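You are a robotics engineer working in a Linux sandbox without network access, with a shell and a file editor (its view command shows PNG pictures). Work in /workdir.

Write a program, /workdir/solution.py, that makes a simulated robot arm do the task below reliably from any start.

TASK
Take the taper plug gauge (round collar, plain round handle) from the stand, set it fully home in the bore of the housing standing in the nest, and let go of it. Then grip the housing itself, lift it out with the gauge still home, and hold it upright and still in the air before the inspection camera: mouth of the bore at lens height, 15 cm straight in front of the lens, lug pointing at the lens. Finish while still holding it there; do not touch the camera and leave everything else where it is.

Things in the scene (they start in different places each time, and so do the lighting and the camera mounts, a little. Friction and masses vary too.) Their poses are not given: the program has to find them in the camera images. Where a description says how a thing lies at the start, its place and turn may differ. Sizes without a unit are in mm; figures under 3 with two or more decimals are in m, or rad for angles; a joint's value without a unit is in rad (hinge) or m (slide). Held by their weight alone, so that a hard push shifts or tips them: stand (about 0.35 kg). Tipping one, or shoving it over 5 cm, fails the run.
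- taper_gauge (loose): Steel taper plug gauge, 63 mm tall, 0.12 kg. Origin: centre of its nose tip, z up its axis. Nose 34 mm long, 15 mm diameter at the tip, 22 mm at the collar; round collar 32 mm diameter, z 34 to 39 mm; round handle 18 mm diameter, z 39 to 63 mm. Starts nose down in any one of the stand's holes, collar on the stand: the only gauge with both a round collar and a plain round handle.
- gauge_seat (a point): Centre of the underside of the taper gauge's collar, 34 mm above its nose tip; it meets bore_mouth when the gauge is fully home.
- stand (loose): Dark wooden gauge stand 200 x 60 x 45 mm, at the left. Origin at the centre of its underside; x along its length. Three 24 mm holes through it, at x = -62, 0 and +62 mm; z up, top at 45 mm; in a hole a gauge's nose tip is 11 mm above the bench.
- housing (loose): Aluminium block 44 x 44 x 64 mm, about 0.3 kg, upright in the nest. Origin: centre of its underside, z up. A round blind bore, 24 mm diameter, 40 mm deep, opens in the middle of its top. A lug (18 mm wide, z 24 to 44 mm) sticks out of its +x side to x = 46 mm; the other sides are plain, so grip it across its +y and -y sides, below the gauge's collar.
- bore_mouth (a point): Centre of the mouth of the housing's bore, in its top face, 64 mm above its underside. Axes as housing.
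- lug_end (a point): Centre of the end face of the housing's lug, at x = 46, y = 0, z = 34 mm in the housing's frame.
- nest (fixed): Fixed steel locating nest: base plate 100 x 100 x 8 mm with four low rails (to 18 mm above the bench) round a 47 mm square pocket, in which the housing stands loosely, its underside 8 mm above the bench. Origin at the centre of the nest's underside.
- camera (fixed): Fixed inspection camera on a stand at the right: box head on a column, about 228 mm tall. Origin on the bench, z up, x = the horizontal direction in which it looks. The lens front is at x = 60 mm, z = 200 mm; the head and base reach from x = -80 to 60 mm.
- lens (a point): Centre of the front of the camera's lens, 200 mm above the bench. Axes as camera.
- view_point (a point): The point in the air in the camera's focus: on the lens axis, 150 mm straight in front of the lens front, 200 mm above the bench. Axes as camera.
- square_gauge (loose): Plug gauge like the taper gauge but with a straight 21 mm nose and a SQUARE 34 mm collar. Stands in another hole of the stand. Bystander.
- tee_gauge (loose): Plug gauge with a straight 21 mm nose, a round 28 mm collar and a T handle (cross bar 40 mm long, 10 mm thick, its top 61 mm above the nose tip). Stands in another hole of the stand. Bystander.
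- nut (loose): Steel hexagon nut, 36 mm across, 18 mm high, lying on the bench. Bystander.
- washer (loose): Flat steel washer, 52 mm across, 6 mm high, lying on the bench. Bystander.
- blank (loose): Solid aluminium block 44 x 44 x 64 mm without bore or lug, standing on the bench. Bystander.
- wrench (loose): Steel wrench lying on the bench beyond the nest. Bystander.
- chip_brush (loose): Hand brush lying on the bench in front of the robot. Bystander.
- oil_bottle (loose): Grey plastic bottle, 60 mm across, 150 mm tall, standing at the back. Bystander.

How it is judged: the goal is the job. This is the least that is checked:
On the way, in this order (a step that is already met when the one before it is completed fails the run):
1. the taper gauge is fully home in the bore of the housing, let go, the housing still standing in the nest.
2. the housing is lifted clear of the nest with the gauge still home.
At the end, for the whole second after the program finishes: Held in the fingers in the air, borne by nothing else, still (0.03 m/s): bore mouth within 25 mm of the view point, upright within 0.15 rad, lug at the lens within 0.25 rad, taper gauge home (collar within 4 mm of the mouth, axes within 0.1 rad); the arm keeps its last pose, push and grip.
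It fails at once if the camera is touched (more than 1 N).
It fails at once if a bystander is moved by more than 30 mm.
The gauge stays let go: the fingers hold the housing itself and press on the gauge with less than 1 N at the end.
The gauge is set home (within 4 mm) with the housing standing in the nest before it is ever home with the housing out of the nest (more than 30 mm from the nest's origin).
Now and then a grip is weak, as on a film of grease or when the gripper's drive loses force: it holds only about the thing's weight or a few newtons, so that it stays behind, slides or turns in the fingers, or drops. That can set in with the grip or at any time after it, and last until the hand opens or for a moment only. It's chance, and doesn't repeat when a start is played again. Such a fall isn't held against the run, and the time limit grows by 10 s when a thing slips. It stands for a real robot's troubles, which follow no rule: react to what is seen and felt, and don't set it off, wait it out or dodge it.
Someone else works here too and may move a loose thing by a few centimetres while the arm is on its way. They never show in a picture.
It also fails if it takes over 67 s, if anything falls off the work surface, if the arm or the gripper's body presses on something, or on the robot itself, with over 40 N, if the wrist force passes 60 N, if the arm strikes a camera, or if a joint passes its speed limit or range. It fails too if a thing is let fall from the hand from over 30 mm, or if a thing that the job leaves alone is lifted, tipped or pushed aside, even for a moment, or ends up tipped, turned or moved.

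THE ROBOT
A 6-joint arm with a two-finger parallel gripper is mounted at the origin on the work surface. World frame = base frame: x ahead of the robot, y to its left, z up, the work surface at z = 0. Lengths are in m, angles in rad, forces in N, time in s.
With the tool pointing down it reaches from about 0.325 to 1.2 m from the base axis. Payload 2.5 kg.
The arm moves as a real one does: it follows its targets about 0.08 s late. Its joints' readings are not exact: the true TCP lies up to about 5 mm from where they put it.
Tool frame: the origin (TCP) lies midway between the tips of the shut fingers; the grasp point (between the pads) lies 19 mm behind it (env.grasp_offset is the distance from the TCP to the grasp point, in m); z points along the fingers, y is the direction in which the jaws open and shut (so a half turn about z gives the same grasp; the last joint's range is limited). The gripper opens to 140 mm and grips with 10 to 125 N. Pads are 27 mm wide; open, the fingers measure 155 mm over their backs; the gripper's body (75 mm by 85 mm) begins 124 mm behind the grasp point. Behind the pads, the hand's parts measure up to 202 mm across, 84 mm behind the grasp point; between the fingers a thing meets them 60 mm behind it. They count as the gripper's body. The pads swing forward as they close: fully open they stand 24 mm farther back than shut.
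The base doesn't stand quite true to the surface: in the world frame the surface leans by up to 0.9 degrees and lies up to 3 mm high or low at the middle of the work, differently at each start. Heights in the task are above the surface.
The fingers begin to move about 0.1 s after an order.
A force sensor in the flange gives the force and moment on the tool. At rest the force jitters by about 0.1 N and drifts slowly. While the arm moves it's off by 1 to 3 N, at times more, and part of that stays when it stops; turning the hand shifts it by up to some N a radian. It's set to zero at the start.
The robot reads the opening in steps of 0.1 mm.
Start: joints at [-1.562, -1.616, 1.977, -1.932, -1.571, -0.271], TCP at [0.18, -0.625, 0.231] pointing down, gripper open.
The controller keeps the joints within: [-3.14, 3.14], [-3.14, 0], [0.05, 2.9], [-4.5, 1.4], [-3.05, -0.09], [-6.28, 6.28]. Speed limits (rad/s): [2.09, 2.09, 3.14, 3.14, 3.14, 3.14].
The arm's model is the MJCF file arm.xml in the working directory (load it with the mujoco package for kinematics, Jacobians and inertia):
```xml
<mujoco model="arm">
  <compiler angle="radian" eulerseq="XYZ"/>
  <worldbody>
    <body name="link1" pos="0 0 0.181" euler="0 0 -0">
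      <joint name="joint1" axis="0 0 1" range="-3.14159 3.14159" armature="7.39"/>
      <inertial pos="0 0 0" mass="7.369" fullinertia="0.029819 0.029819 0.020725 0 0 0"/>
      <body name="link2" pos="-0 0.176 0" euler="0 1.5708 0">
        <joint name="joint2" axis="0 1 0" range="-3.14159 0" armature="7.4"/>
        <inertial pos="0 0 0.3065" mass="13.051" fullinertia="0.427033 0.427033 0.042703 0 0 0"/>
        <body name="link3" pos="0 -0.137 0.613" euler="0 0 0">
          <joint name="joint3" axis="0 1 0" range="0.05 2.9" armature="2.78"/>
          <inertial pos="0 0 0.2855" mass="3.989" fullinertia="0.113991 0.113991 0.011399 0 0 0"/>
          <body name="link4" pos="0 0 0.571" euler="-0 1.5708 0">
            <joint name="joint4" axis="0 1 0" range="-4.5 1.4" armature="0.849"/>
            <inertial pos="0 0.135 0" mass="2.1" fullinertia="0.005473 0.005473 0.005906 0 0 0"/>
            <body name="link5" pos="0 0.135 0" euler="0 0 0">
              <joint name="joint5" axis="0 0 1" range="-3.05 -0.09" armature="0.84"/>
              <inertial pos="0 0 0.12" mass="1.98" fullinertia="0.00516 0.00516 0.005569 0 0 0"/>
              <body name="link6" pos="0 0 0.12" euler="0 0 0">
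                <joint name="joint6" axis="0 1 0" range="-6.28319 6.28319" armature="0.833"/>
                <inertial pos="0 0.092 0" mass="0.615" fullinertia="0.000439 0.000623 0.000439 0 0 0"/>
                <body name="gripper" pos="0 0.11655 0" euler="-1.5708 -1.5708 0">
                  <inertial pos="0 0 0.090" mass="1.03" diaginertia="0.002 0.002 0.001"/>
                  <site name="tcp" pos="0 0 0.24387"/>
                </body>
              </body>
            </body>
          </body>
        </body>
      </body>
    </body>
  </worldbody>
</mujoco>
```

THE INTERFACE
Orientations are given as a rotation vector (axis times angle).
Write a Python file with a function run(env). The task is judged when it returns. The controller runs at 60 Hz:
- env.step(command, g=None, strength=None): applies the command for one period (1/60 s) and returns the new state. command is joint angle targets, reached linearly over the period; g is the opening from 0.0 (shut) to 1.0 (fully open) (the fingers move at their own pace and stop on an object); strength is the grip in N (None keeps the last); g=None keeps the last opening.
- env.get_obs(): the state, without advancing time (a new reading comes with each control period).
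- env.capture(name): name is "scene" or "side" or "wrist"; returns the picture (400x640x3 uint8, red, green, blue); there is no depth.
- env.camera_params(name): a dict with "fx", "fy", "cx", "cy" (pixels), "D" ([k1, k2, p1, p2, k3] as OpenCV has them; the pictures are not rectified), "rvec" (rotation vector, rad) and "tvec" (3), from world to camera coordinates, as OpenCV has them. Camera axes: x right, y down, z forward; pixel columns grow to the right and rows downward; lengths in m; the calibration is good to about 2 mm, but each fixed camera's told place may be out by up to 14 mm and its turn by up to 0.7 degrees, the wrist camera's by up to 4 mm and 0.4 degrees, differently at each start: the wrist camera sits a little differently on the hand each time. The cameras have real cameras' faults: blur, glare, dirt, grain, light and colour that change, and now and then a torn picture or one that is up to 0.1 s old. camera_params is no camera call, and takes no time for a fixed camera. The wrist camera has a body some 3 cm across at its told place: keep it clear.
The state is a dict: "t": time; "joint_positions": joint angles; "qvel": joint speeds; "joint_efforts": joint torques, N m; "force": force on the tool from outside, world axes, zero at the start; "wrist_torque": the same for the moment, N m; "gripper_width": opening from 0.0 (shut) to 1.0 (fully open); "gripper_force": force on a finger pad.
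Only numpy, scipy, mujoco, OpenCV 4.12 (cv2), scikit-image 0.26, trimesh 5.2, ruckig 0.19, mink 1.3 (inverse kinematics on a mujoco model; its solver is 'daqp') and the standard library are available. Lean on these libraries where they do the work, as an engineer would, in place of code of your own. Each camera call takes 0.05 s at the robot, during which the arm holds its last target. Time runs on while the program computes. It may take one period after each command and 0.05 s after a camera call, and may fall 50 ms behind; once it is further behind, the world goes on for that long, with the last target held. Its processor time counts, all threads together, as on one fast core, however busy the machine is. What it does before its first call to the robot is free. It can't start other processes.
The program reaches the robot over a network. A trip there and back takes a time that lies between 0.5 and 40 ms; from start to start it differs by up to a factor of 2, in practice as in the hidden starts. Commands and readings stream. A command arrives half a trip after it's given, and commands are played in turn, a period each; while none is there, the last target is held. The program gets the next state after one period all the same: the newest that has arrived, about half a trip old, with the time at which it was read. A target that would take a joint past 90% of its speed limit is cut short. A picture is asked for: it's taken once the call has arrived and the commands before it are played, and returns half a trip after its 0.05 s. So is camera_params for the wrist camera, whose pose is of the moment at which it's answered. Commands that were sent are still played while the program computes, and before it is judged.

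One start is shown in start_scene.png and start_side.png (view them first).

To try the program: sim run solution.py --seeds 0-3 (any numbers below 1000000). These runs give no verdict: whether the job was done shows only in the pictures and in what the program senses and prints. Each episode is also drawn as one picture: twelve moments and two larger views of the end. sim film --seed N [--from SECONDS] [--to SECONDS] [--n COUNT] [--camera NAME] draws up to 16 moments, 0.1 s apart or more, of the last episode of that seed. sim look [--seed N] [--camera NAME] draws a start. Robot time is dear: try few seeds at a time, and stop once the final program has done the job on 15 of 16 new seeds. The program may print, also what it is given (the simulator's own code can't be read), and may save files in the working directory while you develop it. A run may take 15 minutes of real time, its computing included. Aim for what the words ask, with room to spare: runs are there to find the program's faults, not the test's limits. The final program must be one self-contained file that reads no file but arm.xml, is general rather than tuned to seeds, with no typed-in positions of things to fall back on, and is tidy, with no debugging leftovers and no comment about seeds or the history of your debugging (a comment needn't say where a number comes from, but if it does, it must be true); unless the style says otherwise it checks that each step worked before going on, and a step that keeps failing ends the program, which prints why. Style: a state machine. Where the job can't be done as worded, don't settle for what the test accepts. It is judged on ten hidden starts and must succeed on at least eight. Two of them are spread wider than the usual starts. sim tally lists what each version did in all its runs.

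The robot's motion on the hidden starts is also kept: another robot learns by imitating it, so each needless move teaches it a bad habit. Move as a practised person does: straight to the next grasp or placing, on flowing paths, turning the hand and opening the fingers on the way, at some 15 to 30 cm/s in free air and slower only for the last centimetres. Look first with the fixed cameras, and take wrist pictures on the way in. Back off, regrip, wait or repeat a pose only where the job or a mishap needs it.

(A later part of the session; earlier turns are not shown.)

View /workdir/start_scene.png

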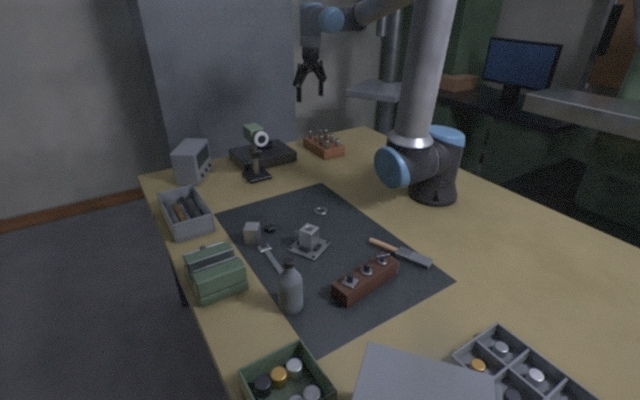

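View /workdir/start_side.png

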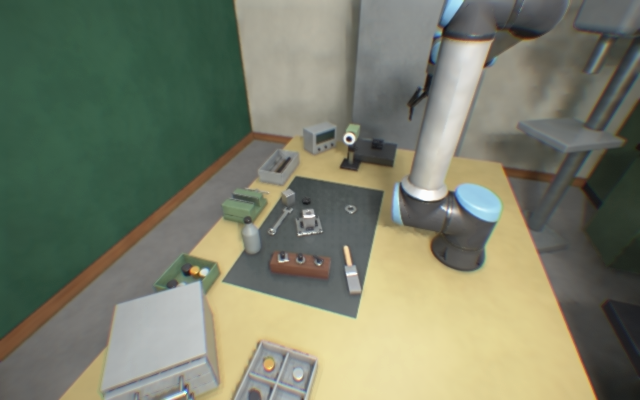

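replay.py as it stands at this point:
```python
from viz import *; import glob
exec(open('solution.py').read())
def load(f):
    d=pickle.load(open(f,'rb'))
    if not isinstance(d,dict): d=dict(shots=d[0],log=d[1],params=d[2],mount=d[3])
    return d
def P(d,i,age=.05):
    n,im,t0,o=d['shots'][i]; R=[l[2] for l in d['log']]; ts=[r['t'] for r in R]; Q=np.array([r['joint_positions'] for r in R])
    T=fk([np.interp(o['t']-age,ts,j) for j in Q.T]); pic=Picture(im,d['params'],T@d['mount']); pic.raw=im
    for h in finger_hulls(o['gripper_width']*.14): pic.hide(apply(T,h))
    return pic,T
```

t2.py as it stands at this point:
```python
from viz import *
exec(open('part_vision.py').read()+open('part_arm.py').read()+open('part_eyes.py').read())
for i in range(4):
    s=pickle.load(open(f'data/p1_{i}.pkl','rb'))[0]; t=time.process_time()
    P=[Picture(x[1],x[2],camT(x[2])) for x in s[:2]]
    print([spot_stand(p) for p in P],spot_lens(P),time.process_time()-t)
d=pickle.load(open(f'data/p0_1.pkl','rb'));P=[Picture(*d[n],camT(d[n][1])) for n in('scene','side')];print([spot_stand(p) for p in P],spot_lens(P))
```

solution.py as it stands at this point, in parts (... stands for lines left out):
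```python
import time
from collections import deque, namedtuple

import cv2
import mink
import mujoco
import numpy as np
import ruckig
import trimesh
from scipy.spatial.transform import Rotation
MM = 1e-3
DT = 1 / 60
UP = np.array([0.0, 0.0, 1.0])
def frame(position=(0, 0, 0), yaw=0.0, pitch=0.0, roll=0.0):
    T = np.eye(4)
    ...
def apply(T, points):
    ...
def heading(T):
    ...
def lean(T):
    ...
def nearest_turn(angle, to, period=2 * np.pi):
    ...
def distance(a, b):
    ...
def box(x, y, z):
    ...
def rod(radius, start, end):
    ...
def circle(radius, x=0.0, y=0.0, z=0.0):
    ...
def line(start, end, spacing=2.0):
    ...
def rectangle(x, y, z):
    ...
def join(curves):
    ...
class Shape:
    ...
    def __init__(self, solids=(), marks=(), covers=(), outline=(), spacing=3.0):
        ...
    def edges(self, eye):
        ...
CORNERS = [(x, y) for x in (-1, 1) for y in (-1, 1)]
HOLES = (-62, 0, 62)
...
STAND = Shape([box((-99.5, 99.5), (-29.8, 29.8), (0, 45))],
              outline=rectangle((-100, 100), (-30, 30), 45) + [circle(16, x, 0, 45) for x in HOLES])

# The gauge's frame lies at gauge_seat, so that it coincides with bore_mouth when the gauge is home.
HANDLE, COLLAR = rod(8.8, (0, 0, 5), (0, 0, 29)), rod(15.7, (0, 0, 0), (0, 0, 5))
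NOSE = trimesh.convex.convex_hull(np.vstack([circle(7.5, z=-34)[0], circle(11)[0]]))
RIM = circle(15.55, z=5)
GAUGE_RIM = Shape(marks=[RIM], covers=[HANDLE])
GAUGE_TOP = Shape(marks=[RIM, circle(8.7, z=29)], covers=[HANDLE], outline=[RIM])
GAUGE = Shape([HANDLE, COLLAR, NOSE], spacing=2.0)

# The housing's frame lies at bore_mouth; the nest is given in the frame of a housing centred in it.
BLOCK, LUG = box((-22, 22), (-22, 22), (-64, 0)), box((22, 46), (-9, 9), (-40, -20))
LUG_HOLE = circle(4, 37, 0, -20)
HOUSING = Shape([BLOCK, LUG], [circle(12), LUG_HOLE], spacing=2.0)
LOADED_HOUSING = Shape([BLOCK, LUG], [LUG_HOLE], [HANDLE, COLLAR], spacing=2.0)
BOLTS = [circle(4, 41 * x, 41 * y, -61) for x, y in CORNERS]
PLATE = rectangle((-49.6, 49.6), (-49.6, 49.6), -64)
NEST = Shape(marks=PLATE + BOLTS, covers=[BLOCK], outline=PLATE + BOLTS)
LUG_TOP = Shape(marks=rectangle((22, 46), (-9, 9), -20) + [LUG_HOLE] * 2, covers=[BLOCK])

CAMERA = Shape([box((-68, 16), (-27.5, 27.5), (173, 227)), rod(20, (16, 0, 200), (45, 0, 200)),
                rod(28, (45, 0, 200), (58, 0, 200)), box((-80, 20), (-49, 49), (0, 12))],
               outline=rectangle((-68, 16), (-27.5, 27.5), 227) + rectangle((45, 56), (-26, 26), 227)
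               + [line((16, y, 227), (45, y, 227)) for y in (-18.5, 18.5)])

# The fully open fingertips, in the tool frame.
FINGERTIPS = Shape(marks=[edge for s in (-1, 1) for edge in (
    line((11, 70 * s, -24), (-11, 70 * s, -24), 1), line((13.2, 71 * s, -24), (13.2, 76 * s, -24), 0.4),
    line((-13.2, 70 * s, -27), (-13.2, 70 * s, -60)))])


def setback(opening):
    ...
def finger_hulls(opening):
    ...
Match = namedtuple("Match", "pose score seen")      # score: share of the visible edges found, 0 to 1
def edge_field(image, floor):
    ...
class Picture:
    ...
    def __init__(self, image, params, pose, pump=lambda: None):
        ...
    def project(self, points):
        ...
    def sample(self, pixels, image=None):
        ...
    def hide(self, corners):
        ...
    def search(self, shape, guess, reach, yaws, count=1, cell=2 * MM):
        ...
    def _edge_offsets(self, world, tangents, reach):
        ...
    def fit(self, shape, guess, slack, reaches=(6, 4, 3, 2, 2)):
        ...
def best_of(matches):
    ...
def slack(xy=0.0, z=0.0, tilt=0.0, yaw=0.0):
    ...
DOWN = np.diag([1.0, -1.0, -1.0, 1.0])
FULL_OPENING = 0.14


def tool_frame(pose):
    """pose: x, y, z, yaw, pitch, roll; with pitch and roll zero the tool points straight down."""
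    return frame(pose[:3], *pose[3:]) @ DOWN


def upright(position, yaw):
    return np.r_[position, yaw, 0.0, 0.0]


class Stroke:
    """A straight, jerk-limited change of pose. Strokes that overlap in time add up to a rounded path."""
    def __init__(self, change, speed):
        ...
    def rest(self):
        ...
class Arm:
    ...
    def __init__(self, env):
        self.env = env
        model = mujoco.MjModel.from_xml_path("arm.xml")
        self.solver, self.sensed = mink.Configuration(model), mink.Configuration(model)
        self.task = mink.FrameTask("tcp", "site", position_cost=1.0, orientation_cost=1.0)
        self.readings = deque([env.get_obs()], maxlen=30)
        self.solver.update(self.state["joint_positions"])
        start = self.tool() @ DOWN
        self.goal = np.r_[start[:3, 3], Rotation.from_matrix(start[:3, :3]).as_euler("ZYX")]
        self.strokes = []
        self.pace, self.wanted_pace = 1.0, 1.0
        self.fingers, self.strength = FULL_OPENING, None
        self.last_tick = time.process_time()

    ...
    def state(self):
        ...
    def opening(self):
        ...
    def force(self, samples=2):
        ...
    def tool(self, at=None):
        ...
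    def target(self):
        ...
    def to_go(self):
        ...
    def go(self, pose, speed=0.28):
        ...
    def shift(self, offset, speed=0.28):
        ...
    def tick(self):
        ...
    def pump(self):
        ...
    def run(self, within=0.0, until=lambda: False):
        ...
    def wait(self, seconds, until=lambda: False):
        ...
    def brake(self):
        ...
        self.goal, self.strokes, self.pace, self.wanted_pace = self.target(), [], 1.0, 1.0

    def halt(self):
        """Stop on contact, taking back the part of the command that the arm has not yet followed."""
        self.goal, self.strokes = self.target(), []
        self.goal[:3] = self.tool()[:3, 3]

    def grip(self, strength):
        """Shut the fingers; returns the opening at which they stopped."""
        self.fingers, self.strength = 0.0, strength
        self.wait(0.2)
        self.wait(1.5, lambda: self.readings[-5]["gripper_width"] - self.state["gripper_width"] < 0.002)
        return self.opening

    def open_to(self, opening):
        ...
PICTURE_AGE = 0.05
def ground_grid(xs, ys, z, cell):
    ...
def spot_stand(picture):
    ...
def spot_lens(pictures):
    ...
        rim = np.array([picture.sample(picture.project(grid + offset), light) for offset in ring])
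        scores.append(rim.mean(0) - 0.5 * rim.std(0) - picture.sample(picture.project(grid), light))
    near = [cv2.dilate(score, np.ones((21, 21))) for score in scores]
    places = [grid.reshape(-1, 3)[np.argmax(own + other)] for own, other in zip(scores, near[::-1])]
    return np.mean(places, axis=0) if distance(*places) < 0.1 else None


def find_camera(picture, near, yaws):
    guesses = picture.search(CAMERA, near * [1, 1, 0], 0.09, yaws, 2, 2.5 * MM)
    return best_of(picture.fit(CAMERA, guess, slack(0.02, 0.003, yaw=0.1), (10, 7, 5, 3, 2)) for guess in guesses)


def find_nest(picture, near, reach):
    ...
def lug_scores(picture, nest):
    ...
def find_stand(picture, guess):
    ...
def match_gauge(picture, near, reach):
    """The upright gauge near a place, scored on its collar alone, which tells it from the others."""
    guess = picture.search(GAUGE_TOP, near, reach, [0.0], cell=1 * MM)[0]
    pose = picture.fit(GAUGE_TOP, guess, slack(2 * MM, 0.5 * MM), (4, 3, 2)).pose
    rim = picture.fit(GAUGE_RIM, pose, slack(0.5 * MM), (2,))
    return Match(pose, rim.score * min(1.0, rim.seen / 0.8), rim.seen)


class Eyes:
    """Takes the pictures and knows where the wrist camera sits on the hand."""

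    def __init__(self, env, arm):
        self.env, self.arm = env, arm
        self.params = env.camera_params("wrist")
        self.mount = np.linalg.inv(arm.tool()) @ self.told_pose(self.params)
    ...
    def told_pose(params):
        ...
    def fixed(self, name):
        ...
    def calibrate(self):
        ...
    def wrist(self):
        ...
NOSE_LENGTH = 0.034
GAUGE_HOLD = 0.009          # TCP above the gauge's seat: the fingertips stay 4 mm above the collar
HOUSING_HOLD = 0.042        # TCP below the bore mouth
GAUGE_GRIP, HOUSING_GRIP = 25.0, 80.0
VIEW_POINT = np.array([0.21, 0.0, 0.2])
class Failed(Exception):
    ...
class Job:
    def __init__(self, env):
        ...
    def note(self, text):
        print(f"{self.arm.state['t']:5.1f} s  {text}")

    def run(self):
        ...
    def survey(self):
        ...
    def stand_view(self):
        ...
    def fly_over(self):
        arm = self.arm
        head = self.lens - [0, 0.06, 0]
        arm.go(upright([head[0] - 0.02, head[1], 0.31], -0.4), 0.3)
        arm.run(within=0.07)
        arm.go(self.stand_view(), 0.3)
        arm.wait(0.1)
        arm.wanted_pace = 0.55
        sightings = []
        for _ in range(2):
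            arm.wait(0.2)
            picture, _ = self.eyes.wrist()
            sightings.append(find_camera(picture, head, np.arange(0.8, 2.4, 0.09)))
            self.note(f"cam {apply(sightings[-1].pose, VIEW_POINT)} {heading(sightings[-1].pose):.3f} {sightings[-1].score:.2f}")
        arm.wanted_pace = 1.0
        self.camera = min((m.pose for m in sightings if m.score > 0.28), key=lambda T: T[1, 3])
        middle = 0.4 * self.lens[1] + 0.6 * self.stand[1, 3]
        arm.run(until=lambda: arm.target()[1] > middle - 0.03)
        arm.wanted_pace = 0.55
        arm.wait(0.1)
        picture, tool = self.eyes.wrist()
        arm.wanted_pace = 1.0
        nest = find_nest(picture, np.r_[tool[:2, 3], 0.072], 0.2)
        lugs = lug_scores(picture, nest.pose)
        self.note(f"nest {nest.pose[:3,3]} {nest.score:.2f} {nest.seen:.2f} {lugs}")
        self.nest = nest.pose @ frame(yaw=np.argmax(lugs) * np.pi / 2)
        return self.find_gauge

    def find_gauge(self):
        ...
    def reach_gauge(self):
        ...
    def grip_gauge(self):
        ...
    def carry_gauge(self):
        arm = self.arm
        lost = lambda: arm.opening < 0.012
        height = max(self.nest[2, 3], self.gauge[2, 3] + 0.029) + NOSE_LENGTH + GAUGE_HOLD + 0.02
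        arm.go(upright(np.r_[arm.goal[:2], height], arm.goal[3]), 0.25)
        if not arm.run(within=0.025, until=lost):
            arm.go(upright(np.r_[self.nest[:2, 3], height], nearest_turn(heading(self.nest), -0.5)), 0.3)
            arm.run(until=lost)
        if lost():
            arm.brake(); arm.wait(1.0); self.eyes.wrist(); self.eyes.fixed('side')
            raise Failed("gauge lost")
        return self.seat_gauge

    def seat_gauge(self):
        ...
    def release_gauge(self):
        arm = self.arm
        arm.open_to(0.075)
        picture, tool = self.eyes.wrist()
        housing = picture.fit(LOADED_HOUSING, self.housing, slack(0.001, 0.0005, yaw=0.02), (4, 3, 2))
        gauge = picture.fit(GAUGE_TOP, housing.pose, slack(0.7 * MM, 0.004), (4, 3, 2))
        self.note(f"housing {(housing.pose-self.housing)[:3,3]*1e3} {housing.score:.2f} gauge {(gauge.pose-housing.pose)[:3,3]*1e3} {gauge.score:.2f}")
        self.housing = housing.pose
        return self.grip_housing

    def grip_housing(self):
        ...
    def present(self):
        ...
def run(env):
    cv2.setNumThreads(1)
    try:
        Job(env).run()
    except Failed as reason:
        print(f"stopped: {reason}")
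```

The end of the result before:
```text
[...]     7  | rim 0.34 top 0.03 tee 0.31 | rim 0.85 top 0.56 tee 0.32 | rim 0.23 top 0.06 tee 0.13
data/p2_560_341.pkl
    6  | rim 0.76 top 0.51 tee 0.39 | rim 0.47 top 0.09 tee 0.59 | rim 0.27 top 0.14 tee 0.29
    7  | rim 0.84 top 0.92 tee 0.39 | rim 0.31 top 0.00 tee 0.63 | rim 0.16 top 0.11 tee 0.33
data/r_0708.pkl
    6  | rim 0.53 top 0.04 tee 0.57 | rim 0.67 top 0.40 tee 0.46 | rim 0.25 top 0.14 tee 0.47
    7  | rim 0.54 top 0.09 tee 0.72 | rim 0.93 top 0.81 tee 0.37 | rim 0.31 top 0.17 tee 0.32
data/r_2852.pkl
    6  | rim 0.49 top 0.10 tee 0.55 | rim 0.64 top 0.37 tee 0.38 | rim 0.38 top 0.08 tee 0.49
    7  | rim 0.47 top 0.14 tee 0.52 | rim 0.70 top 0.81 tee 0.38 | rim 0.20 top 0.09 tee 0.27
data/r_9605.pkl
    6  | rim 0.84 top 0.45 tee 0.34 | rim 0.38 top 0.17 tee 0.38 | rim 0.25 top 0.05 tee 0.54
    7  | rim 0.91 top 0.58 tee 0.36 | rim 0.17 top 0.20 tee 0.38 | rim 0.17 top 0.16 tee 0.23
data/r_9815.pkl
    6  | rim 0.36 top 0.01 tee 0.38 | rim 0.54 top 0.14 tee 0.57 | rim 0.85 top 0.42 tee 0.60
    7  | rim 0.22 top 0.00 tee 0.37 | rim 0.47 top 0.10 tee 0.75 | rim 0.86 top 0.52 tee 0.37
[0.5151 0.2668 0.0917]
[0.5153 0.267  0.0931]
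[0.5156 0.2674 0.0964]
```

```bash
cd /workdir; cat > t6.py <<'E'
from replay import *
from scipy.optimize import minimize
D_=[]
for f in sorted(glob.glob('data/p2_*')+glob.glob('data/r_*')):
    d=load(f)
    for i in (3,4):
        pic,T=P(d,i); m=find_camera(pic,T[:3,3]+[.02,.03-.05*(i-3),0],np.arange(.8,2.4,.09))
        if m.score>.3: g=m.pose.copy(); g[2,3]=-.001; D_.append((pic,g))
def ev(x):
    S=Shape([box((x[0],x[1]),(-x[2],x[2]),(400-x[3],x[3])),rod(x[4],(16,0,200),(x[5],0,200)),rod(x[6],(x[5],0,200),(59,0,200)),box((x[7],x[8]),(-x[9],x[9]),(0,12))])
    return np.mean([p.fit(S,g,slack(.02,.002,yaw=.1),(6,4,2,2)).score for p,g in D_])
x=np.array([-67,17,27.5,227,20,46,28,-79,21,49.]); b=ev(x); print(len(D_),b)
for st in (1.5,1,.5):
  for j in range(10):
    for sg in (1,-1):
        y=x.copy(); y[j]+=sg*st; e=ev(y)
        if e>b: x,b=y,e; break
  print(x,b)
E
python t6.py
```

```text
16 0.48761560559996076
[-65.5  18.5  27.5 225.5  20.   46.   28.  -77.5  22.5  47.5] 0.5276276692152165
[-64.5  18.5  27.5 225.5  20.   46.   28.  -78.5  22.5  47.5] 0.5365274668119143
[-64.   18.5  27.5 225.   20.5  46.   28.  -78.5  22.5  47.5] 0.558376506628153
```

```bash
cd /workdir; python - <<'E'
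s=open('part_vision.py').read()
a=s.index("CAMERA = Shape("); b=s.index("# The fully open fingertips")
s=s[:a]+'''CAMERA = Shape([box((-64, 19), (-27.5, 27.5), (175, 225)), rod(20.5, (19, 0, 200), (46, 0, 200)),
                rod(28, (46, 0, 200), (59, 0, 200)), box((-79, 22), (-47.5, 47.5), (0, 12))],
               outline=rectangle((-64, 19), (-27.5, 27.5), 225) + rectangle((46, 58), (-26, 26), 225)
               + [line((19, y, 225), (46, y, 225)) for y in (-19, 19)])

'''+s[b:]
s=s.replace('''GAUGE_RIM = Shape(marks=[RIM], covers=[HANDLE])
''','''CAP = circle(8.7, z=29)
GAUGE_RIM, GAUGE_CAP = Shape(marks=[RIM], covers=[HANDLE]), Shape(marks=[CAP])
''').replace("marks=[RIM, circle(8.7, z=29)]","marks=[RIM, CAP]")
s=s.replace('''GAUGE = Shape([HANDLE, COLLAR, NOSE], spacing=2.0)
''','''GAUGE = Shape([HANDLE, COLLAR, NOSE], spacing=2.0)
# A fallen gauge rests on its collar and its nose tip; in this frame, on the bench, the nose points along x.
LYING = frame((0, 0, 0.0155), pitch=np.radians(-76))
FALLEN_GAUGE = Shape([mesh.copy().apply_transform(LYING) for mesh in (HANDLE, COLLAR, NOSE)], spacing=1.5,
                     outline=[line((x0, s * y0, 15), (x1, s * y1, 15), 1.2) for s in (-1, 1) for x0, y0, x1, y1 in (
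                         (33, 0, 33, 7), (33, 7.5, 0, 11), (1, 0, 0, 15), (0, 16, -5, 16), (-5, 15, -3, 0),
                         (-5, 9, -28, 9), (-28, 9, -27, 0))])
''')
s=s.replace("LOADED_HOUSING = Shape([BLOCK, LUG], [LUG_HOLE], [HANDLE, COLLAR], spacing=2.0)","""LOADED_HOUSING = Shape([BLOCK, LUG], [LUG_HOLE], [HANDLE, COLLAR], spacing=2.0,
                       outline=rectangle((-22, 22), (-22, 22), 0) + [circle(15.5)])""")
open('part_vision.py','w').write(s)

s=open('part_arm.py').read()
s=s.replace('''def upright(''','''def tool_pose(T, near_yaw):
    yaw, pitch, roll = Rotation.from_matrix((T @ DOWN)[:3, :3]).as_euler("ZYX")
    return np.r_[T[:3, 3], nearest_turn(yaw, near_yaw), pitch, roll]


def upright(''')
s=s.replace('''        start = self.tool() @ DOWN
        self.goal = np.r_[start[:3, 3], Rotation.from_matrix(start[:3, :3]).as_euler("ZYX")]
''','''        self.goal = tool_pose(self.tool(), 0.0)
''')
s=s.replace('''    def grip(self''','''    def press(self, limit, within=0.0):
        """Run the strokes, but halt if the tool is pushed up by more than limit newtons. True if it was."""
        rest = self.force(4)[2]
        touched = self.run(within, lambda: self.force()[2] - rest > limit)
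        if touched:
            self.halt()
        return touched

    def grip(self''')
open('part_arm.py','w').write(s)

s=open('part_eyes.py').read()
a=s.index("def find_camera"); b=s.index("class Eyes")
s=s[:a]+'''def find_camera(picture, near, reach):
    guesses = picture.search(CAMERA, near * [1, 1, 0], reach, np.arange(0.7, 2.5, 0.09), 2, 2.5 * MM)
    return best_of(picture.fit(CAMERA, guess, slack(0.02, 0.002, yaw=0.1), (10, 7, 5, 3, 2)) for guess in guesses)


def find_nest(picture, near, reach, yaws):
    guesses = picture.search(NEST, near, reach, yaws, 2, 3 * MM)
    matches = [picture.fit(NEST, guess, slack(0.01, 0.006, yaw=0.1)) for guess in guesses]
    return max(matches, key=lambda match: match.score * match.seen)


def lug_scores(picture, nest):
    """How well a lug shows on each of the nest's four sides."""
    sides = [picture.fit(LUG_TOP, nest @ frame(yaw=side * np.pi / 2), slack(1.2 * MM, yaw=0.02), (3, 2))
             for side in range(4)]
    return np.array([side.score * side.seen for side in sides])


def find_stand(picture, guess):
    guesses = picture.search(STAND, guess[:3, 3], 0.08, heading(guess) + np.arange(-0.5, 0.51, 0.05), 3, 2.5 * MM)
    return best_of(picture.fit(STAND, guess, slack(0.01, 0.005, yaw=0.1)) for guess in guesses)


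def find_upright_gauge(picture, near, reach):
    """The gauge near a place. Only the taper gauge scores on both the round collar and the round handle."""
    matches = []
    for guess in picture.search(GAUGE_TOP, near, reach, [0.0], 2, 1 * MM):
        pose = picture.fit(GAUGE_TOP, guess, slack(2 * MM, 2 * MM), (4, 3, 2)).pose
        rim, cap = (picture.fit(shape, pose, slack(0.5 * MM), (2,)) for shape in (GAUGE_RIM, GAUGE_CAP))
        matches.append(Match(pose, (rim.score + cap.score) / 2 * min(1.0, rim.seen / 0.8), rim.seen))
    return best_of(matches)


def find_fallen_gauge(picture, near, reach):
    guesses = picture.search(FALLEN_GAUGE, near, reach, np.arange(0, 2 * np.pi, 0.15), 6, 1.5 * MM)
    matches = [picture.fit(FALLEN_GAUGE, guess, slack(0.005, 0.003, yaw=0.15)) for guess in guesses]
    return max(matches, key=lambda match: match.score * match.seen)


def track_slide(picture, shape, expected, slides, looseness):
    """Where a held thing is, given that it may have slid down from its expected pose."""
    return best_of(picture.fit(shape, expected @ frame(-slide * UP), looseness, (4, 3, 2)) for slide in slides)


'''+s[b:]
open('part_eyes.py','w').write(s)
E
cat > part_job.py <<'E'


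# ---------------------------------------------------------------- the job

NOSE_LENGTH, HANDLE_TOP, STAND_TOP, MOUTH_IN_NEST = 0.034, 0.029, 0.045, 0.072
VIEW_POINT = np.array([0.21, 0.0, 0.2])
GAUGE_HOLD = 0.0095         # TCP above the gauge's seat, so that the fingertips clear the collar
HOUSING_HOLD = 0.042        # TCP below the bore mouth, so that the fingertips clear the nest's rails
GAUGE_GRIP, HOUSING_GRIP, FULL_GRIP = 25.0, 60.0, 125.0
GAUGE_OPENING, HOUSING_OPENING = 0.056, 0.075
GAUGE_SCORE = 0.42
SETTLE = 0.1                # a picture may be this old, so one that must be exact waits this long
MAX_VISITS = 5


class Failed(Exception):
    """The job cannot go on; the message says why."""


class Job:
    """The state machine. Each state does one step, checks it and returns the next state."""

    def __init__(self, env):
        self.arm = Arm(env)
        self.eyes = Eyes(env, self.arm)
        self.visits = Counter()
        self.trouble = ""
        self.lens = None                                    # rough place, from the fixed cameras
        self.camera = self.stand = self.nest = None         # frames in the world
        self.gauge = self.housing = None
        self.held = None                                    # frame of the held thing in the tool frame
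        self.lugs = np.zeros(4)                             # evidence for the lug on each side of self.nest

    def run(self):
        state = self.survey
        while state:
            self.visits[state] += 1
            if self.visits[state] > MAX_VISITS:
                raise Failed(f"{state.__name__} was tried {MAX_VISITS} times; last trouble: {self.trouble}")
            self.note(state.__name__)
            state = state()

    def note(self, text):
        print(f"{self.arm.state['t']:5.1f} s  {text}")

    def divert(self, state, trouble):
        self.trouble = trouble
        self.note(f"  {trouble}")
        return state

    def look(self):
        """A wrist picture once the arm has come to rest."""
        self.arm.run()
        self.arm.wait(SETTLE)
        return self.eyes.wrist()

    def stand_view(self):
        return upright(apply(self.stand, [0.02, 0, 0.2]), heading(self.stand))

    def over(self, thing, height):
        """Tool pose at a height above a thing, with the wrist camera on the thing's +x side."""
        return upright(thing[:3, 3] + height * UP, nearest_turn(heading(thing), self.arm.goal[3]))

    def placing(self, place):
        """Tool pose that brings the held thing to a frame."""
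        return tool_pose(place @ np.linalg.inv(self.held), self.arm.goal[3])

    def face_lug(self):
        """Turn the nest's frame so that its x axis is the side with the best evidence of the lug."""
        side = np.argmax(self.lugs)
        self.nest, self.lugs = self.nest @ frame(yaw=side * np.pi / 2), np.roll(self.lugs, -side)
        return side != 0

    # ---- on the way to the stand

    def survey(self):
        pictures = [self.eyes.fixed(name) for name in ("scene", "side")]
        stands = [stand for stand in map(spot_stand, pictures) if stand is not None]
        self.lens = spot_lens(pictures)
        if not stands or self.lens is None:
            return self.divert(self.survey, "the fixed cameras do not show the stand and the lens")
        if not self.eyes.calibrate():
            return self.divert(self.survey, "the wrist camera does not show the fingertips")
        x, y, yaw = np.mean(stands, axis=0) if distance(stands[0][:2], stands[-1][:2]) < 0.06 else stands[-1]
        self.stand = frame((x, y, 0), yaw)
        return self.pass_camera

    def pass_camera(self):
        arm, again = self.arm, self.visits[self.pass_camera] > 1
        head = self.lens - [0, 0.06, 0]
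        arm.go(upright([head[0] - 0.02, head[1], 0.4 if again else 0.31], -0.4))
        arm.run(within=0.07)
        arm.go(self.stand_view())
        arm.wait(0.1)
        arm.wanted_pace = 0.55
        sightings = []
        for _ in range(2):
            arm.wait(0.2)
            sightings.append(find_camera(self.eyes.wrist()[0], head, 0.16 if again else 0.09))
            self.note(f"cam {apply(sightings[-1].pose, VIEW_POINT)} {heading(sightings[-1].pose):.3f} {sightings[-1].score:.2f}")  #DBG
        arm.wanted_pace = 1.0
        best = best_of(sightings).score
        if best < 0.3:
            arm.brake()
            return self.divert(self.pass_camera, "the inspection camera was not recognised")
        # An old picture puts a thing too far along the way, so the sighting farthest back is the true one.
        self.camera = min((match.pose for match in sightings if match.score > 0.75 * best), key=lambda T: T[1, 3])
        return self.pass_nest

    def pass_nest(self):
        arm, again = self.arm, self.visits[self.pass_nest] > 1
        middle = 0.4 * self.lens + 0.6 * self.stand[:3, 3]
        if again:
            arm.go(upright([middle[0] + 0.03, middle[1], 0.4], 0.0))
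            arm.run()
            arm.go(self.stand_view())
        else:
            arm.run(until=lambda: arm.target()[1] > middle[1] - 0.03)
            arm.wanted_pace = 0.55
            arm.wait(0.1)
        picture, tool = self.eyes.wrist()
        arm.wanted_pace = 1.0
        nest = find_nest(picture, np.r_[tool[:2, 3], MOUTH_IN_NEST], 0.22, np.arange(0, np.pi / 2, 0.075))
        if nest.score < 0.5 or nest.seen < 0.5:
            arm.brake()
            return self.divert(self.pass_nest, "the nest was not recognised")
        self.nest, self.lugs = nest.pose, lug_scores(picture, nest.pose)
        self.face_lug()
        self.note(f"nest {nest.pose[:3,3]} {heading(self.nest):.2f} {nest.score:.2f} {nest.seen:.2f} {self.lugs}")  #DBG
        return self.find_gauge

    # ---- the gauge

    def find_gauge(self):
        self.arm.run(within=0.025)
        picture, _ = self.eyes.wrist()
        stand = find_stand(picture, self.stand)
        gauge = best_of(find_upright_gauge(picture, apply(stand.pose, [x * MM, 0, STAND_TOP]), 0.008) for x in HOLES)
        self.note(f"stand {stand.pose[:3,3]} {stand.score:.2f} {gauge.pose[:3,3]} {gauge.score:.2f}")  #DBG
        if stand.score > 0.35:
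            self.stand = stand.pose
        if stand.score <= 0.35 or gauge.score < GAUGE_SCORE:
            self.arm.go(self.stand_view() - np.r_[0.015 * self.visits[self.find_gauge] * UP, 0, 0, 0])
            self.arm.run()
            return self.divert(self.find_gauge, "the taper gauge was not recognised in the stand")
        self.gauge = frame(gauge.pose[:3, 3], heading(self.stand))
        return self.reach_gauge

    def follow_gauge(self, picture):
        """Update the standing gauge's frame from a close picture; False if it is not there."""
        gauge = find_upright_gauge(picture, self.gauge[:3, 3], 0.022)
        if gauge.score < GAUGE_SCORE:
            return False
        self.stand[:2, 3] += gauge.pose[:2, 3] - self.gauge[:2, 3]
        stand = picture.fit(STAND, self.stand, slack(0.004, 0.004, yaw=0.03)).pose
        pose = picture.fit(GAUGE_TOP, gauge.pose, slack(0.003, 0.01), (3, 2)).pose
        self.note(f"gauge {pose[:3,3]} {gauge.score:.2f} stand {stand[2,3]+.045:.4f}")  #DBG
        pose[2, 3] = np.median([pose[2, 3], stand[2, 3] + STAND_TOP, self.gauge[2, 3]])
        self.gauge[:3, 3] = picture.fit(GAUGE_TOP, pose, slack(0.003), (3, 2)).pose[:3, 3]
        return True

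    def gauge_moved(self):
        self.arm.brake()
        self.arm.shift(0.06 * UP)
        self.arm.run(within=0.02)
        self.arm.fingers = FULL_OPENING
        self.arm.go(self.stand_view())
        return self.divert(self.find_gauge, "the gauge is not where it was")

    def reach_gauge(self):
        arm = self.arm
        arm.fingers = GAUGE_OPENING
        arm.go(self.over(self.gauge, 0.075))
        arm.run(within=0.015)
        arm.go(self.over(self.gauge, GAUGE_HOLD), 0.09)
        arm.run(within=0.052)
        if not self.follow_gauge(self.eyes.wrist()[0]):
            return self.gauge_moved()
        arm.go(self.over(self.gauge, GAUGE_HOLD), 0.1)
        if arm.press(10):
            return self.gauge_moved()
        return self.grip_gauge

    def grip_gauge(self):
        arm = self.arm
        if not self.follow_gauge(self.look()[0]):
            return self.gauge_moved()
        arm.go(self.over(self.gauge, GAUGE_HOLD), 0.1)
        arm.run(within=0.0015)
        rest = arm.force(4)  #DBG
        width = arm.grip(GAUGE_GRIP)
        self.note(f"width {width*1e3:.1f} {arm.force()-rest} {arm.state['gripper_force']:.1f}")  #DBG
        if not 0.013 < width < 0.021:
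            arm.open_to(GAUGE_OPENING)
            return self.divert(self.reach_gauge, f"the fingers stopped at {width / MM:.0f} mm, not on the handle")
        self.held = np.linalg.inv(arm.tool()) @ self.gauge
        return self.carry_gauge

    def gauge_gone(self):
        return self.arm.opening < 0.012

    def carry_gauge(self):
        arm = self.arm
        height = max(self.nest[2, 3], self.gauge[2, 3] + HANDLE_TOP) + NOSE_LENGTH + GAUGE_HOLD + 0.022
        arm.shift((height - arm.goal[2]) * UP, 0.25)
        if not arm.run(0.025, self.gauge_gone):
            arm.go(self.over(self.nest, height - self.nest[2, 3]))
            if not arm.run(until=self.gauge_gone):
                return self.aim_gauge
        return self.divert(self.seek_gauge, "the gauge has slipped out of the fingers")

    def follow_housing(self, picture):
        """Update the frames of the nest and the empty housing from a close picture; False if they do not show."""
        nest = find_nest(picture, self.nest[:3, 3], 0.04, heading(self.nest) + np.arange(-0.1, 0.11, 0.05))
        if nest.score < 0.5:
            return False
        self.nest = nest.pose
        self.lugs += lug_scores(picture, self.nest)
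        self.face_lug()
        housing = picture.fit(HOUSING, self.nest, slack(1 * MM, 0.5 * MM, yaw=0.02), (4, 3, 2))
        self.housing = housing.pose
        self.note(f"nest {nest.pose[:3,3]} {nest.score:.2f} {nest.seen:.2f} {self.lugs} housing {(housing.pose-self.nest)[:3,3]*1e3} {housing.score:.2f}")  #DBG
        return True

    def aim_gauge(self):
        arm = self.arm
        picture, tool = self.look()
        if self.gauge_gone():
            return self.divert(self.seek_gauge, "the gauge has slipped out of the fingers")
        if not self.follow_housing(picture):
            arm.shift(0.01 * UP)
            return self.divert(self.aim_gauge, "the nest was not recognised")
        gauge = track_slide(picture, GAUGE_TOP, tool @ self.held, np.arange(0, 0.021, 0.005),
                            np.array([0.5 * MM, 0.7 * MM, 4 * MM, 0, 0.03, 0]))
        seat = (np.linalg.inv(tool) @ gauge.pose)[:3, 3]
        self.note(f"held {self.held[:3,3]*1e3} {seat*1e3} {lean(gauge.pose):.3f} {gauge.score:.2f} {gauge.seen:.2f}")  #DBG
        if seat[2] - self.held[2, 3] > 0.0035:
            self.held[2, 3] = seat[2]
        turn = self.over(self.housing, 0)[3] - arm.goal[3]
        if abs(turn) > 0.3:
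            arm.go(self.over(self.housing, arm.goal[2] - self.housing[2, 3]))
            return self.divert(self.aim_gauge, "the lug is on another side")
        return self.seat_gauge

    def seat_gauge(self):
        arm = self.arm
        home = self.placing(self.housing)
        arm.go(home + np.r_[0.0035 * UP, 0, 0, 0], 0.09)
        touched = arm.press(7, within=0.002)
        if not touched:
            arm.shift(-0.01 * UP, 0.013)
            arm.wait(0.1)
            touched = arm.press(3.5)
        short = arm.goal[2] - home[2]
        self.note(f"touched {touched} at {short*1e3:.1f}")  #DBG
        if self.gauge_gone():
            return self.divert(self.seek_gauge, "the gauge has slipped out of the fingers")
        if short > 0.022:
            arm.shift(0.025 * UP)
            return self.divert(self.aim_gauge, "the gauge's nose met the rim of the bore")
        return self.release_gauge

    def gauge_is_home(self, picture):
        gauge = picture.fit(GAUGE_TOP, self.housing, slack(0.7 * MM, 4 * MM), (4, 3, 2))
        cap = picture.fit(GAUGE_CAP, gauge.pose, slack(0.5 * MM), (2,))
        self.note(f"home? {(gauge.pose-self.housing)[:3,3]*1e3} {gauge.score:.2f} cap {cap.score:.2f}")  #DBG
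        return max(gauge.score, cap.score) > 0.4 and gauge.pose[2, 3] - self.housing[2, 3] < 0.004

    def release_gauge(self):
        self.arm.open_to(HOUSING_OPENING)
        return self.check_home

    def check_home(self):
        picture, _ = self.eyes.wrist()
        housing = picture.fit(LOADED_HOUSING, self.housing, slack(1 * MM, 0.5 * MM, yaw=0.02), (4, 3, 2))
        self.note(f"housing {(housing.pose-self.housing)[:3,3]*1e3} {housing.score:.2f}")  #DBG
        self.housing = housing.pose
        if self.gauge_is_home(picture):
            return self.grip_housing
        return self.divert(self.seek_gauge, "the gauge is not seen home")

    def seek_gauge(self):
        self.arm.brake(); self.arm.fingers = FULL_OPENING; self.arm.shift(0.08 * UP); self.look(); self.eyes.fixed("side")
        raise Failed("gauge lost")

    # ---- the housing

    def grip_housing(self):
        arm = self.arm
        arm.go(self.over(self.housing, -HOUSING_HOLD), 0.12)
        if arm.press(10):
            raise Failed("bump")
        width = arm.grip(HOUSING_GRIP)
        if not 0.039 < width < 0.047:
            raise Failed("width")
        self.held = np.linalg.inv(arm.tool()) @ self.housing
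        return self.lift_housing

    def housing_gone(self):
        return self.arm.opening < 0.038

    def housing_in_hand(self):
        """The housing's frame in the tool frame, from a new picture, and how far it has slipped."""
        picture, tool = self.eyes.wrist()
        housing = track_slide(picture, LOADED_HOUSING, tool @ self.held, np.arange(0, 0.031, 0.01),
                              np.array([2 * MM, 0.7 * MM, 4 * MM, 0, 0.05, 0.01]))
        held = np.linalg.inv(tool) @ housing.pose
        self.note(f"held {self.held[:3,3]*1e3} {held[:3,3]*1e3} {lean(housing.pose):.3f} {housing.score:.2f} w {self.arm.opening*1e3:.1f} {self.arm.state['gripper_force']:.1f}")  #DBG
        return held, distance(held[:3, 3], self.held[:3, 3])

    def lift_housing(self):
        arm = self.arm
        arm.shift(0.05 * UP, 0.15)
        arm.run(within=0.025)
        held, slip = self.housing_in_hand()
        if slip > 0.005:
            arm.brake(); self.look(); self.housing_in_hand()
            raise Failed("slip")
        return self.present

    def present(self):
        arm = self.arm
        view = apply(self.camera, VIEW_POINT)
        view[2] = VIEW_POINT[2] + self.nest[2, 3] - MOUTH_IN_NEST
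        arm.go(self.placing(frame(view, heading(self.camera) + np.pi)), 0.24)
        arm.run(until=self.housing_gone)
        self.housing_in_hand()


def run(env):
    cv2.setNumThreads(1)
    try:
        Job(env).run()
    except Failed as reason:
        print(f"stopped: {reason}")
E
sed -i 's/from collections import deque, namedtuple/from collections import Counter, deque, namedtuple/' part_vision.py
cat > build.sh <<'E'
cat part_vision.py part_arm.py part_eyes.py part_job.py > full.py; grep -v '#DBG' full.py > solution.py; cat full.py dev_tail.py > dev.py
E
sh build.sh; sim run dev.py --seeds 12-19 | grep -v -E '^ +[0-9.]+ s  [a-z_]+$|drawn'
```

```text
seed 12: ran (16.61 s)
  peaks (forces smoothed over 0.04 s; joint_speed as a share of its limit): {'wrist_N': 15.28, 'joint_speed': 0.33}
  printed:
    tag 2742
      2.4 s  cam [ 0.5403 -0.1453  0.1984] 1.563 0.47
      2.8 s  cam [ 0.5433 -0.1464  0.2041] 1.552 0.46
      4.6 s  nest [ 0.5198 -0.0792  0.0727] -1.01 0.73 0.98 [0.6268 0.1805 0.0957 0.0066]
      5.7 s  stand [ 0.4608  0.4046 -0.0063] 0.68 [0.4006 0.4142 0.039 ] 0.65
      6.8 s  gauge [0.4008 0.4156 0.0388] 0.73 stand 0.0393
      7.6 s  gauge [0.4005 0.4157 0.0375] 0.71 stand 0.0393
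      8.0 s  width 16.1 [-0.2744 -0.3256  2.6433] 26.0
     11.0 s  nest [ 0.5214 -0.0784  0.0724] 0.84 0.83 [1.2749 0.2438 0.1167 0.1647] housing [-0.4548  0.0505  0.0017] 0.60
     11.0 s  held [-0.1194  0.0884  9.6403] [-0.1633  0.0712 10.4012] 0.001 0.72 0.30
     12.3 s  touched True at -1.7
     12.7 s  housing [ 0.2486 -0.2503 -0.4395] 0.66
     12.7 s  home? [-0.2344  0.3751 -1.9892] 0.74 cap 0.87
     14.2 s  held [ -0.2848   0.1468 -41.7481] [ -0.2016   0.0066 -39.9946] 0.004 0.74 w 42.5 60.6
     15.3 s  held [ -0.2848   0.1468 -41.7481] [ -0.3195  -0.0779 -39.4077] 0.003 0.66 w 42.5 60.5
seed 13: ran (16.15 s)
  peaks (forces smoothed over 0.04 s; joint_speed as a share of its limit): {'wrist_N': 10.81, 'joint_speed': 0.26}
  printed:
    tag 5367
      2.1 s  cam [ 0.5236 -0.209   0.1958] 1.421 0.61
      2.5 s  cam [ 0.5234 -0.2088  0.1954] 1.419 0.69
      4.3 s  nest [0.5887 0.0329 0.0714] -0.99 0.78 0.94 [0.6394 0.1919 0.1639 0.1857]
      5.4 s  stand [ 0.5381  0.3432 -0.0009] 0.79 [0.4778 0.3507 0.0441] 0.66
      6.5 s  gauge [0.4775 0.3508 0.0435] 0.75 stand 0.0440
      7.3 s  gauge [0.4776 0.3513 0.0441] 0.72 stand 0.0436
      7.7 s  width 16.1 [-0.1258 -0.2142  2.1869] 25.9
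     10.0 s  nest [0.5886 0.0319 0.0697] 0.86 0.85 [1.2845 0.3975 0.2394 0.4132] housing [ 0.8292  0.3382 -0.0091] 0.57
     10.0 s  held [-0.1326  0.0636  9.6317] [-0.1404  0.1509 10.8207] 0.003 0.69 0.30
     11.2 s  touched True at -1.0
     11.7 s  housing [ 0.4776 -0.0414 -0.1972] 0.57
     11.7 s  home? [ 0.0904  0.151  -1.3875] 0.48 cap 0.72
     13.2 s  held [ -0.2659   0.2536 -41.696 ] [ -0.564    0.3092 -39.9519] 0.010 0.70 w 42.5 59.7
     14.8 s  held [ -0.2659   0.2536 -41.696 ] [ -0.5271   0.3    -40.0937] 0.008 0.71 w 42.5 59.7
seed 14: ran (15.59 s)
  peaks (forces smoothed over 0.04 s; joint_speed as a share of its limit): {'wrist_N': 9.68, 'joint_speed': 0.31}
  printed:
    tag 3382
      2.2 s  cam [ 0.541  -0.2207  0.2035] 1.380 0.53
      2.6 s  cam [ 0.5405 -0.2186  0.1995] 1.379 0.54
      4.2 s  nest [ 0.5521 -0.0173  0.0702] -0.56 0.78 1.00 [0.6637 0.2149 0.1521 0.049 ]
      5.2 s  stand [ 0.535   0.2875 -0.0031] 0.72 [0.5353 0.2877 0.042 ] 0.56
      6.2 s  gauge [0.5352 0.2879 0.0402] 0.72 stand 0.0407
      7.0 s  gauge [0.5347 0.2879 0.0375] 0.78 stand 0.0401
      7.4 s  width 16.1 [-0.0585 -0.1531  2.0385] 25.9
      9.7 s  nest [ 0.5529 -0.0172  0.0704] 0.85 0.84 [1.2639 0.4201 0.2328 0.2474] housing [-0.3554  0.1349  0.1439] 0.60
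      9.7 s  held [-0.157  -0.0008  9.6348] [-0.0877 -0.052  10.5919] 0.001 0.62 0.30
     10.9 s  touched True at -1.5
     11.3 s  housing [ 0.1141 -0.1731 -0.0569] 0.61
     11.3 s  home? [-0.0388  0.0853 -1.6634] 0.66 cap 0.90
     12.8 s  held [ -0.2835   0.0538 -41.7731] [ -0.0529   0.1851 -41.0254] 0.010 0.63 w 42.5 60.5
     14.3 s  held [ -0.2835   0.0538 -41.7731] [  0.1576   0.1311 -39.701 ] 0.001 0.73 w 42.5 60.4
seed 15: stopped at 12.05 s: the force at the wrist passed 60 N (12.05 s)
  peaks (forces smoothed over 0.04 s; joint_speed as a share of its limit): {'wrist_N': 60.41, 'joint_speed': 0.28}
  printed:
    tag 0267
      2.4 s  cam [ 0.5407 -0.143   0.1945] 1.578 0.57
      2.8 s  cam [ 0.5408 -0.1412  0.1933] 1.576 0.57
      4.5 s  nest [0.4964 0.0431 0.0675] -1.19 0.83 1.00 [0.5645 0.0345 0.2574 0.0397]
      5.5 s  stand [0.5026 0.3954 0.0004] 0.83 [0.4417 0.3997 0.046 ] 0.73
      6.6 s  gauge [0.4413 0.3996 0.0417] 0.83 stand 0.0439
      7.4 s  gauge [0.4413 0.3997 0.0402] 0.69 stand 0.0436
      7.8 s  width 16.1 [-0.1877  0.1381  1.9222] 25.9
     10.2 s  nest [0.4977 0.0253 0.0673] 0.84 0.90 [1.2343 0.2182 0.3562 0.3026] housing [ 0.0099 -0.4265  0.0294] 0.58
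     10.2 s  held [-0.1422  0.0854  9.6404] [-0.1885  0.0686 10.7691] 0.004 0.73 0.32
     10.8 s  touched True at 32.6
     10.8 s    the gauge's nose met the rim of the bore
     11.5 s  nest [0.4978 0.0254 0.0676] 0.87 0.88 [1.8607 0.406  0.3821 0.5039] housing [-0.0686 -0.2852  0.0276] 0.63
     11.5 s  held [-0.1422  0.0854  9.6404] [-0.2437  0.0213  9.4946] 0.015 0.67 0.32
     12.0 s  touched True at 29.6
     12.0 s    the gauge's nose met the rim of the bore
seed 16: ran (10.52 s)
  peaks (forces smoothed over 0.04 s; joint_speed as a share of its limit): {'wrist_N': 3.6, 'joint_speed': 0.25}
  printed:
    tag 8312
      2.3 s  cam [ 0.5042 -0.2123  0.2021] 1.677 0.63
      2.8 s  cam [ 0.504  -0.2129  0.2014] 1.673 0.57
      4.3 s  nest [ 0.5164 -0.0942  0.0683] -0.76 0.71 1.00 [0.7024 0.1374 0.2509 0.0431]
      5.3 s  stand [0.5215 0.3018 0.0003] 0.68 [0.4602 0.3062 0.0456] 0.66
      6.4 s  gauge [0.4589 0.3066 0.0399] 0.73 stand 0.0422
      7.2 s  gauge [0.4584 0.3068 0.0381] 0.73 stand 0.0422
      7.6 s  width 16.1 [-0.5913 -0.0352  2.431 ] 26.1
      8.0 s    the gauge has slipped out of the fingers
    STOPPED gauge lost
seed 17: ran (15.88 s)
  peaks (forces smoothed over 0.04 s; joint_speed as a share of its limit): {'wrist_N': 10.56, 'joint_speed': 0.26}
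  printed:
    tag 9276
      2.3 s  cam [ 0.575  -0.195   0.1935] 1.529 0.48
      2.7 s  cam [ 0.5755 -0.1903  0.1926] 1.529 0.55
      4.4 s  nest [ 0.5317 -0.03    0.0723] -1.31 0.84 1.00 [0.6031 0.0561 0.3235 0.0418]
      5.5 s  stand [ 0.5356  0.3289 -0.0009] 0.55 [0.5972 0.3246 0.0442] 0.72
      6.5 s  gauge [0.5973 0.3236 0.0461] 0.70 stand 0.0486
      7.3 s  gauge [0.5986 0.3238 0.048 ] 0.72 stand 0.0473
      7.7 s  width 16.1 [-0.3413 -0.3559  1.675 ] 25.9
     10.2 s  nest [ 0.532  -0.0285  0.069 ] 0.85 0.83 [1.3495 0.3792 0.4769 0.2728] housing [ 0.2448 -0.2364  0.1222] 0.64
     10.2 s  held [-0.1621  0.0596  9.6613] [-0.1604  0.2137  9.93  ] 0.017 0.62 0.30
     11.3 s  touched True at 0.9
     11.7 s  housing [ 0.3574 -0.0873  0.1738] 0.66
     11.7 s  home? [-0.1669  0.0194  1.5744] 0.63 cap 0.60
     13.2 s  held [ -0.1972   0.2854 -41.7279] [  0.3236   0.1482 -39.8825] 0.012 0.74 w 42.3 66.4
     14.6 s  held [ -0.1972   0.2854 -41.7279] [ -0.0282   0.1359 -38.6251] 0.010 0.62 w 42.3 66.4
seed 18: ran (15.72 s)
  peaks (forces smoothed over 0.04 s; joint_speed as a share of its limit): {'wrist_N': 10.19, 'joint_speed': 0.3}
  printed:
    tag 2872
      2.1 s  cam [ 0.4917 -0.2644  0.1975] 1.647 0.39
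      2.5 s  cam [ 0.4925 -0.2636  0.2   ] 1.645 0.45
      4.2 s  nest [0.5512 0.0628 0.0723] -1.36 0.87 1.00 [0.6737 0.2302 0.0202 0.2311]
      5.2 s  stand [0.52   0.2907 0.0008] 0.45 [0.5804 0.2783 0.0457] 0.68
      6.2 s  gauge [0.5803 0.2788 0.0452] 0.59 stand 0.0463
      7.0 s  gauge [0.5808 0.279  0.0454] 0.59 stand 0.0457
      7.4 s  width 16.1 [-0.2701 -0.098   2.1331] 25.8
      9.4 s  nest [0.5518 0.0632 0.0718] 0.84 0.84 [1.3955 0.511  0.0403 0.4625] housing [-0.4397  0.0948  0.0105] 0.63
      9.4 s  held [-0.1488  0.0606  9.6465] [-0.1482  0.0829 10.3502] 0.005 0.55 0.31
     10.6 s  touched True at -0.0
     11.0 s  housing [ 0.3372 -0.1261 -0.2442] 0.69
     11.0 s  home? [-0.421   0.0579 -1.3564] 0.51 cap 0.63
     12.5 s  held [ -0.1123   0.2606 -41.7716] [ -0.2859  -0.1709 -41.0442] 0.002 0.71 w 42.5 60.6
     14.4 s  held [ -0.1123   0.2606 -41.7716] [ -0.3624  -0.1526 -40.8642] 0.003 0.51 w 42.5 60.6
seed 19: ran (16.43 s)
  peaks (forces smoothed over 0.04 s; joint_speed as a share of its limit): {'wrist_N': 12.27, 'joint_speed': 0.29}
  printed:
    tag 7082
      2.4 s  cam [ 0.549  -0.1516  0.1992] 1.537 0.54
      2.8 s  cam [ 0.5491 -0.1505  0.1977] 1.534 0.57
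      4.6 s  nest [0.4943 0.0336 0.0689] -2.07 0.81 1.00 [0.5798 0.0594 0.1531 0.0492]
      5.7 s  stand [ 0.5128  0.4124 -0.0023] 0.69 [0.4525 0.4256 0.0429] 0.53
      6.8 s  gauge [0.4527 0.4266 0.0433] 0.81 stand 0.0438
      7.6 s  gauge [0.4526 0.4269 0.0436] 0.83 stand 0.0448
      8.0 s  width 16.1 [-0.3651 -0.3871  1.5717] 25.9
     10.6 s  nest [0.4941 0.0328 0.068 ] 0.85 0.85 [1.2278 0.2576 0.2734 0.3938] housing [ 0.2229 -0.0427  0.1066] 0.58
     10.6 s  held [-0.1206  0.1034  9.6505] [-0.0924  0.2249 10.1823] 0.002 0.33 0.30
     11.8 s  touched True at -0.1
     12.2 s  housing [0.2914 0.1767 0.0436] 0.65
     12.2 s  home? [ 0.1959 -0.133   0.3624] 0.55 cap 0.62
     13.7 s  held [  0.0613   0.2776 -41.7841] [ -0.4497  -0.0943 -39.5283] 0.005 0.76 w 42.3 66.9
     15.1 s  held [  0.0613   0.2776 -41.7841] [ -0.645   -0.0612 -39.1989] 0.004 0.64 w 42.3 66.8
8 run
```

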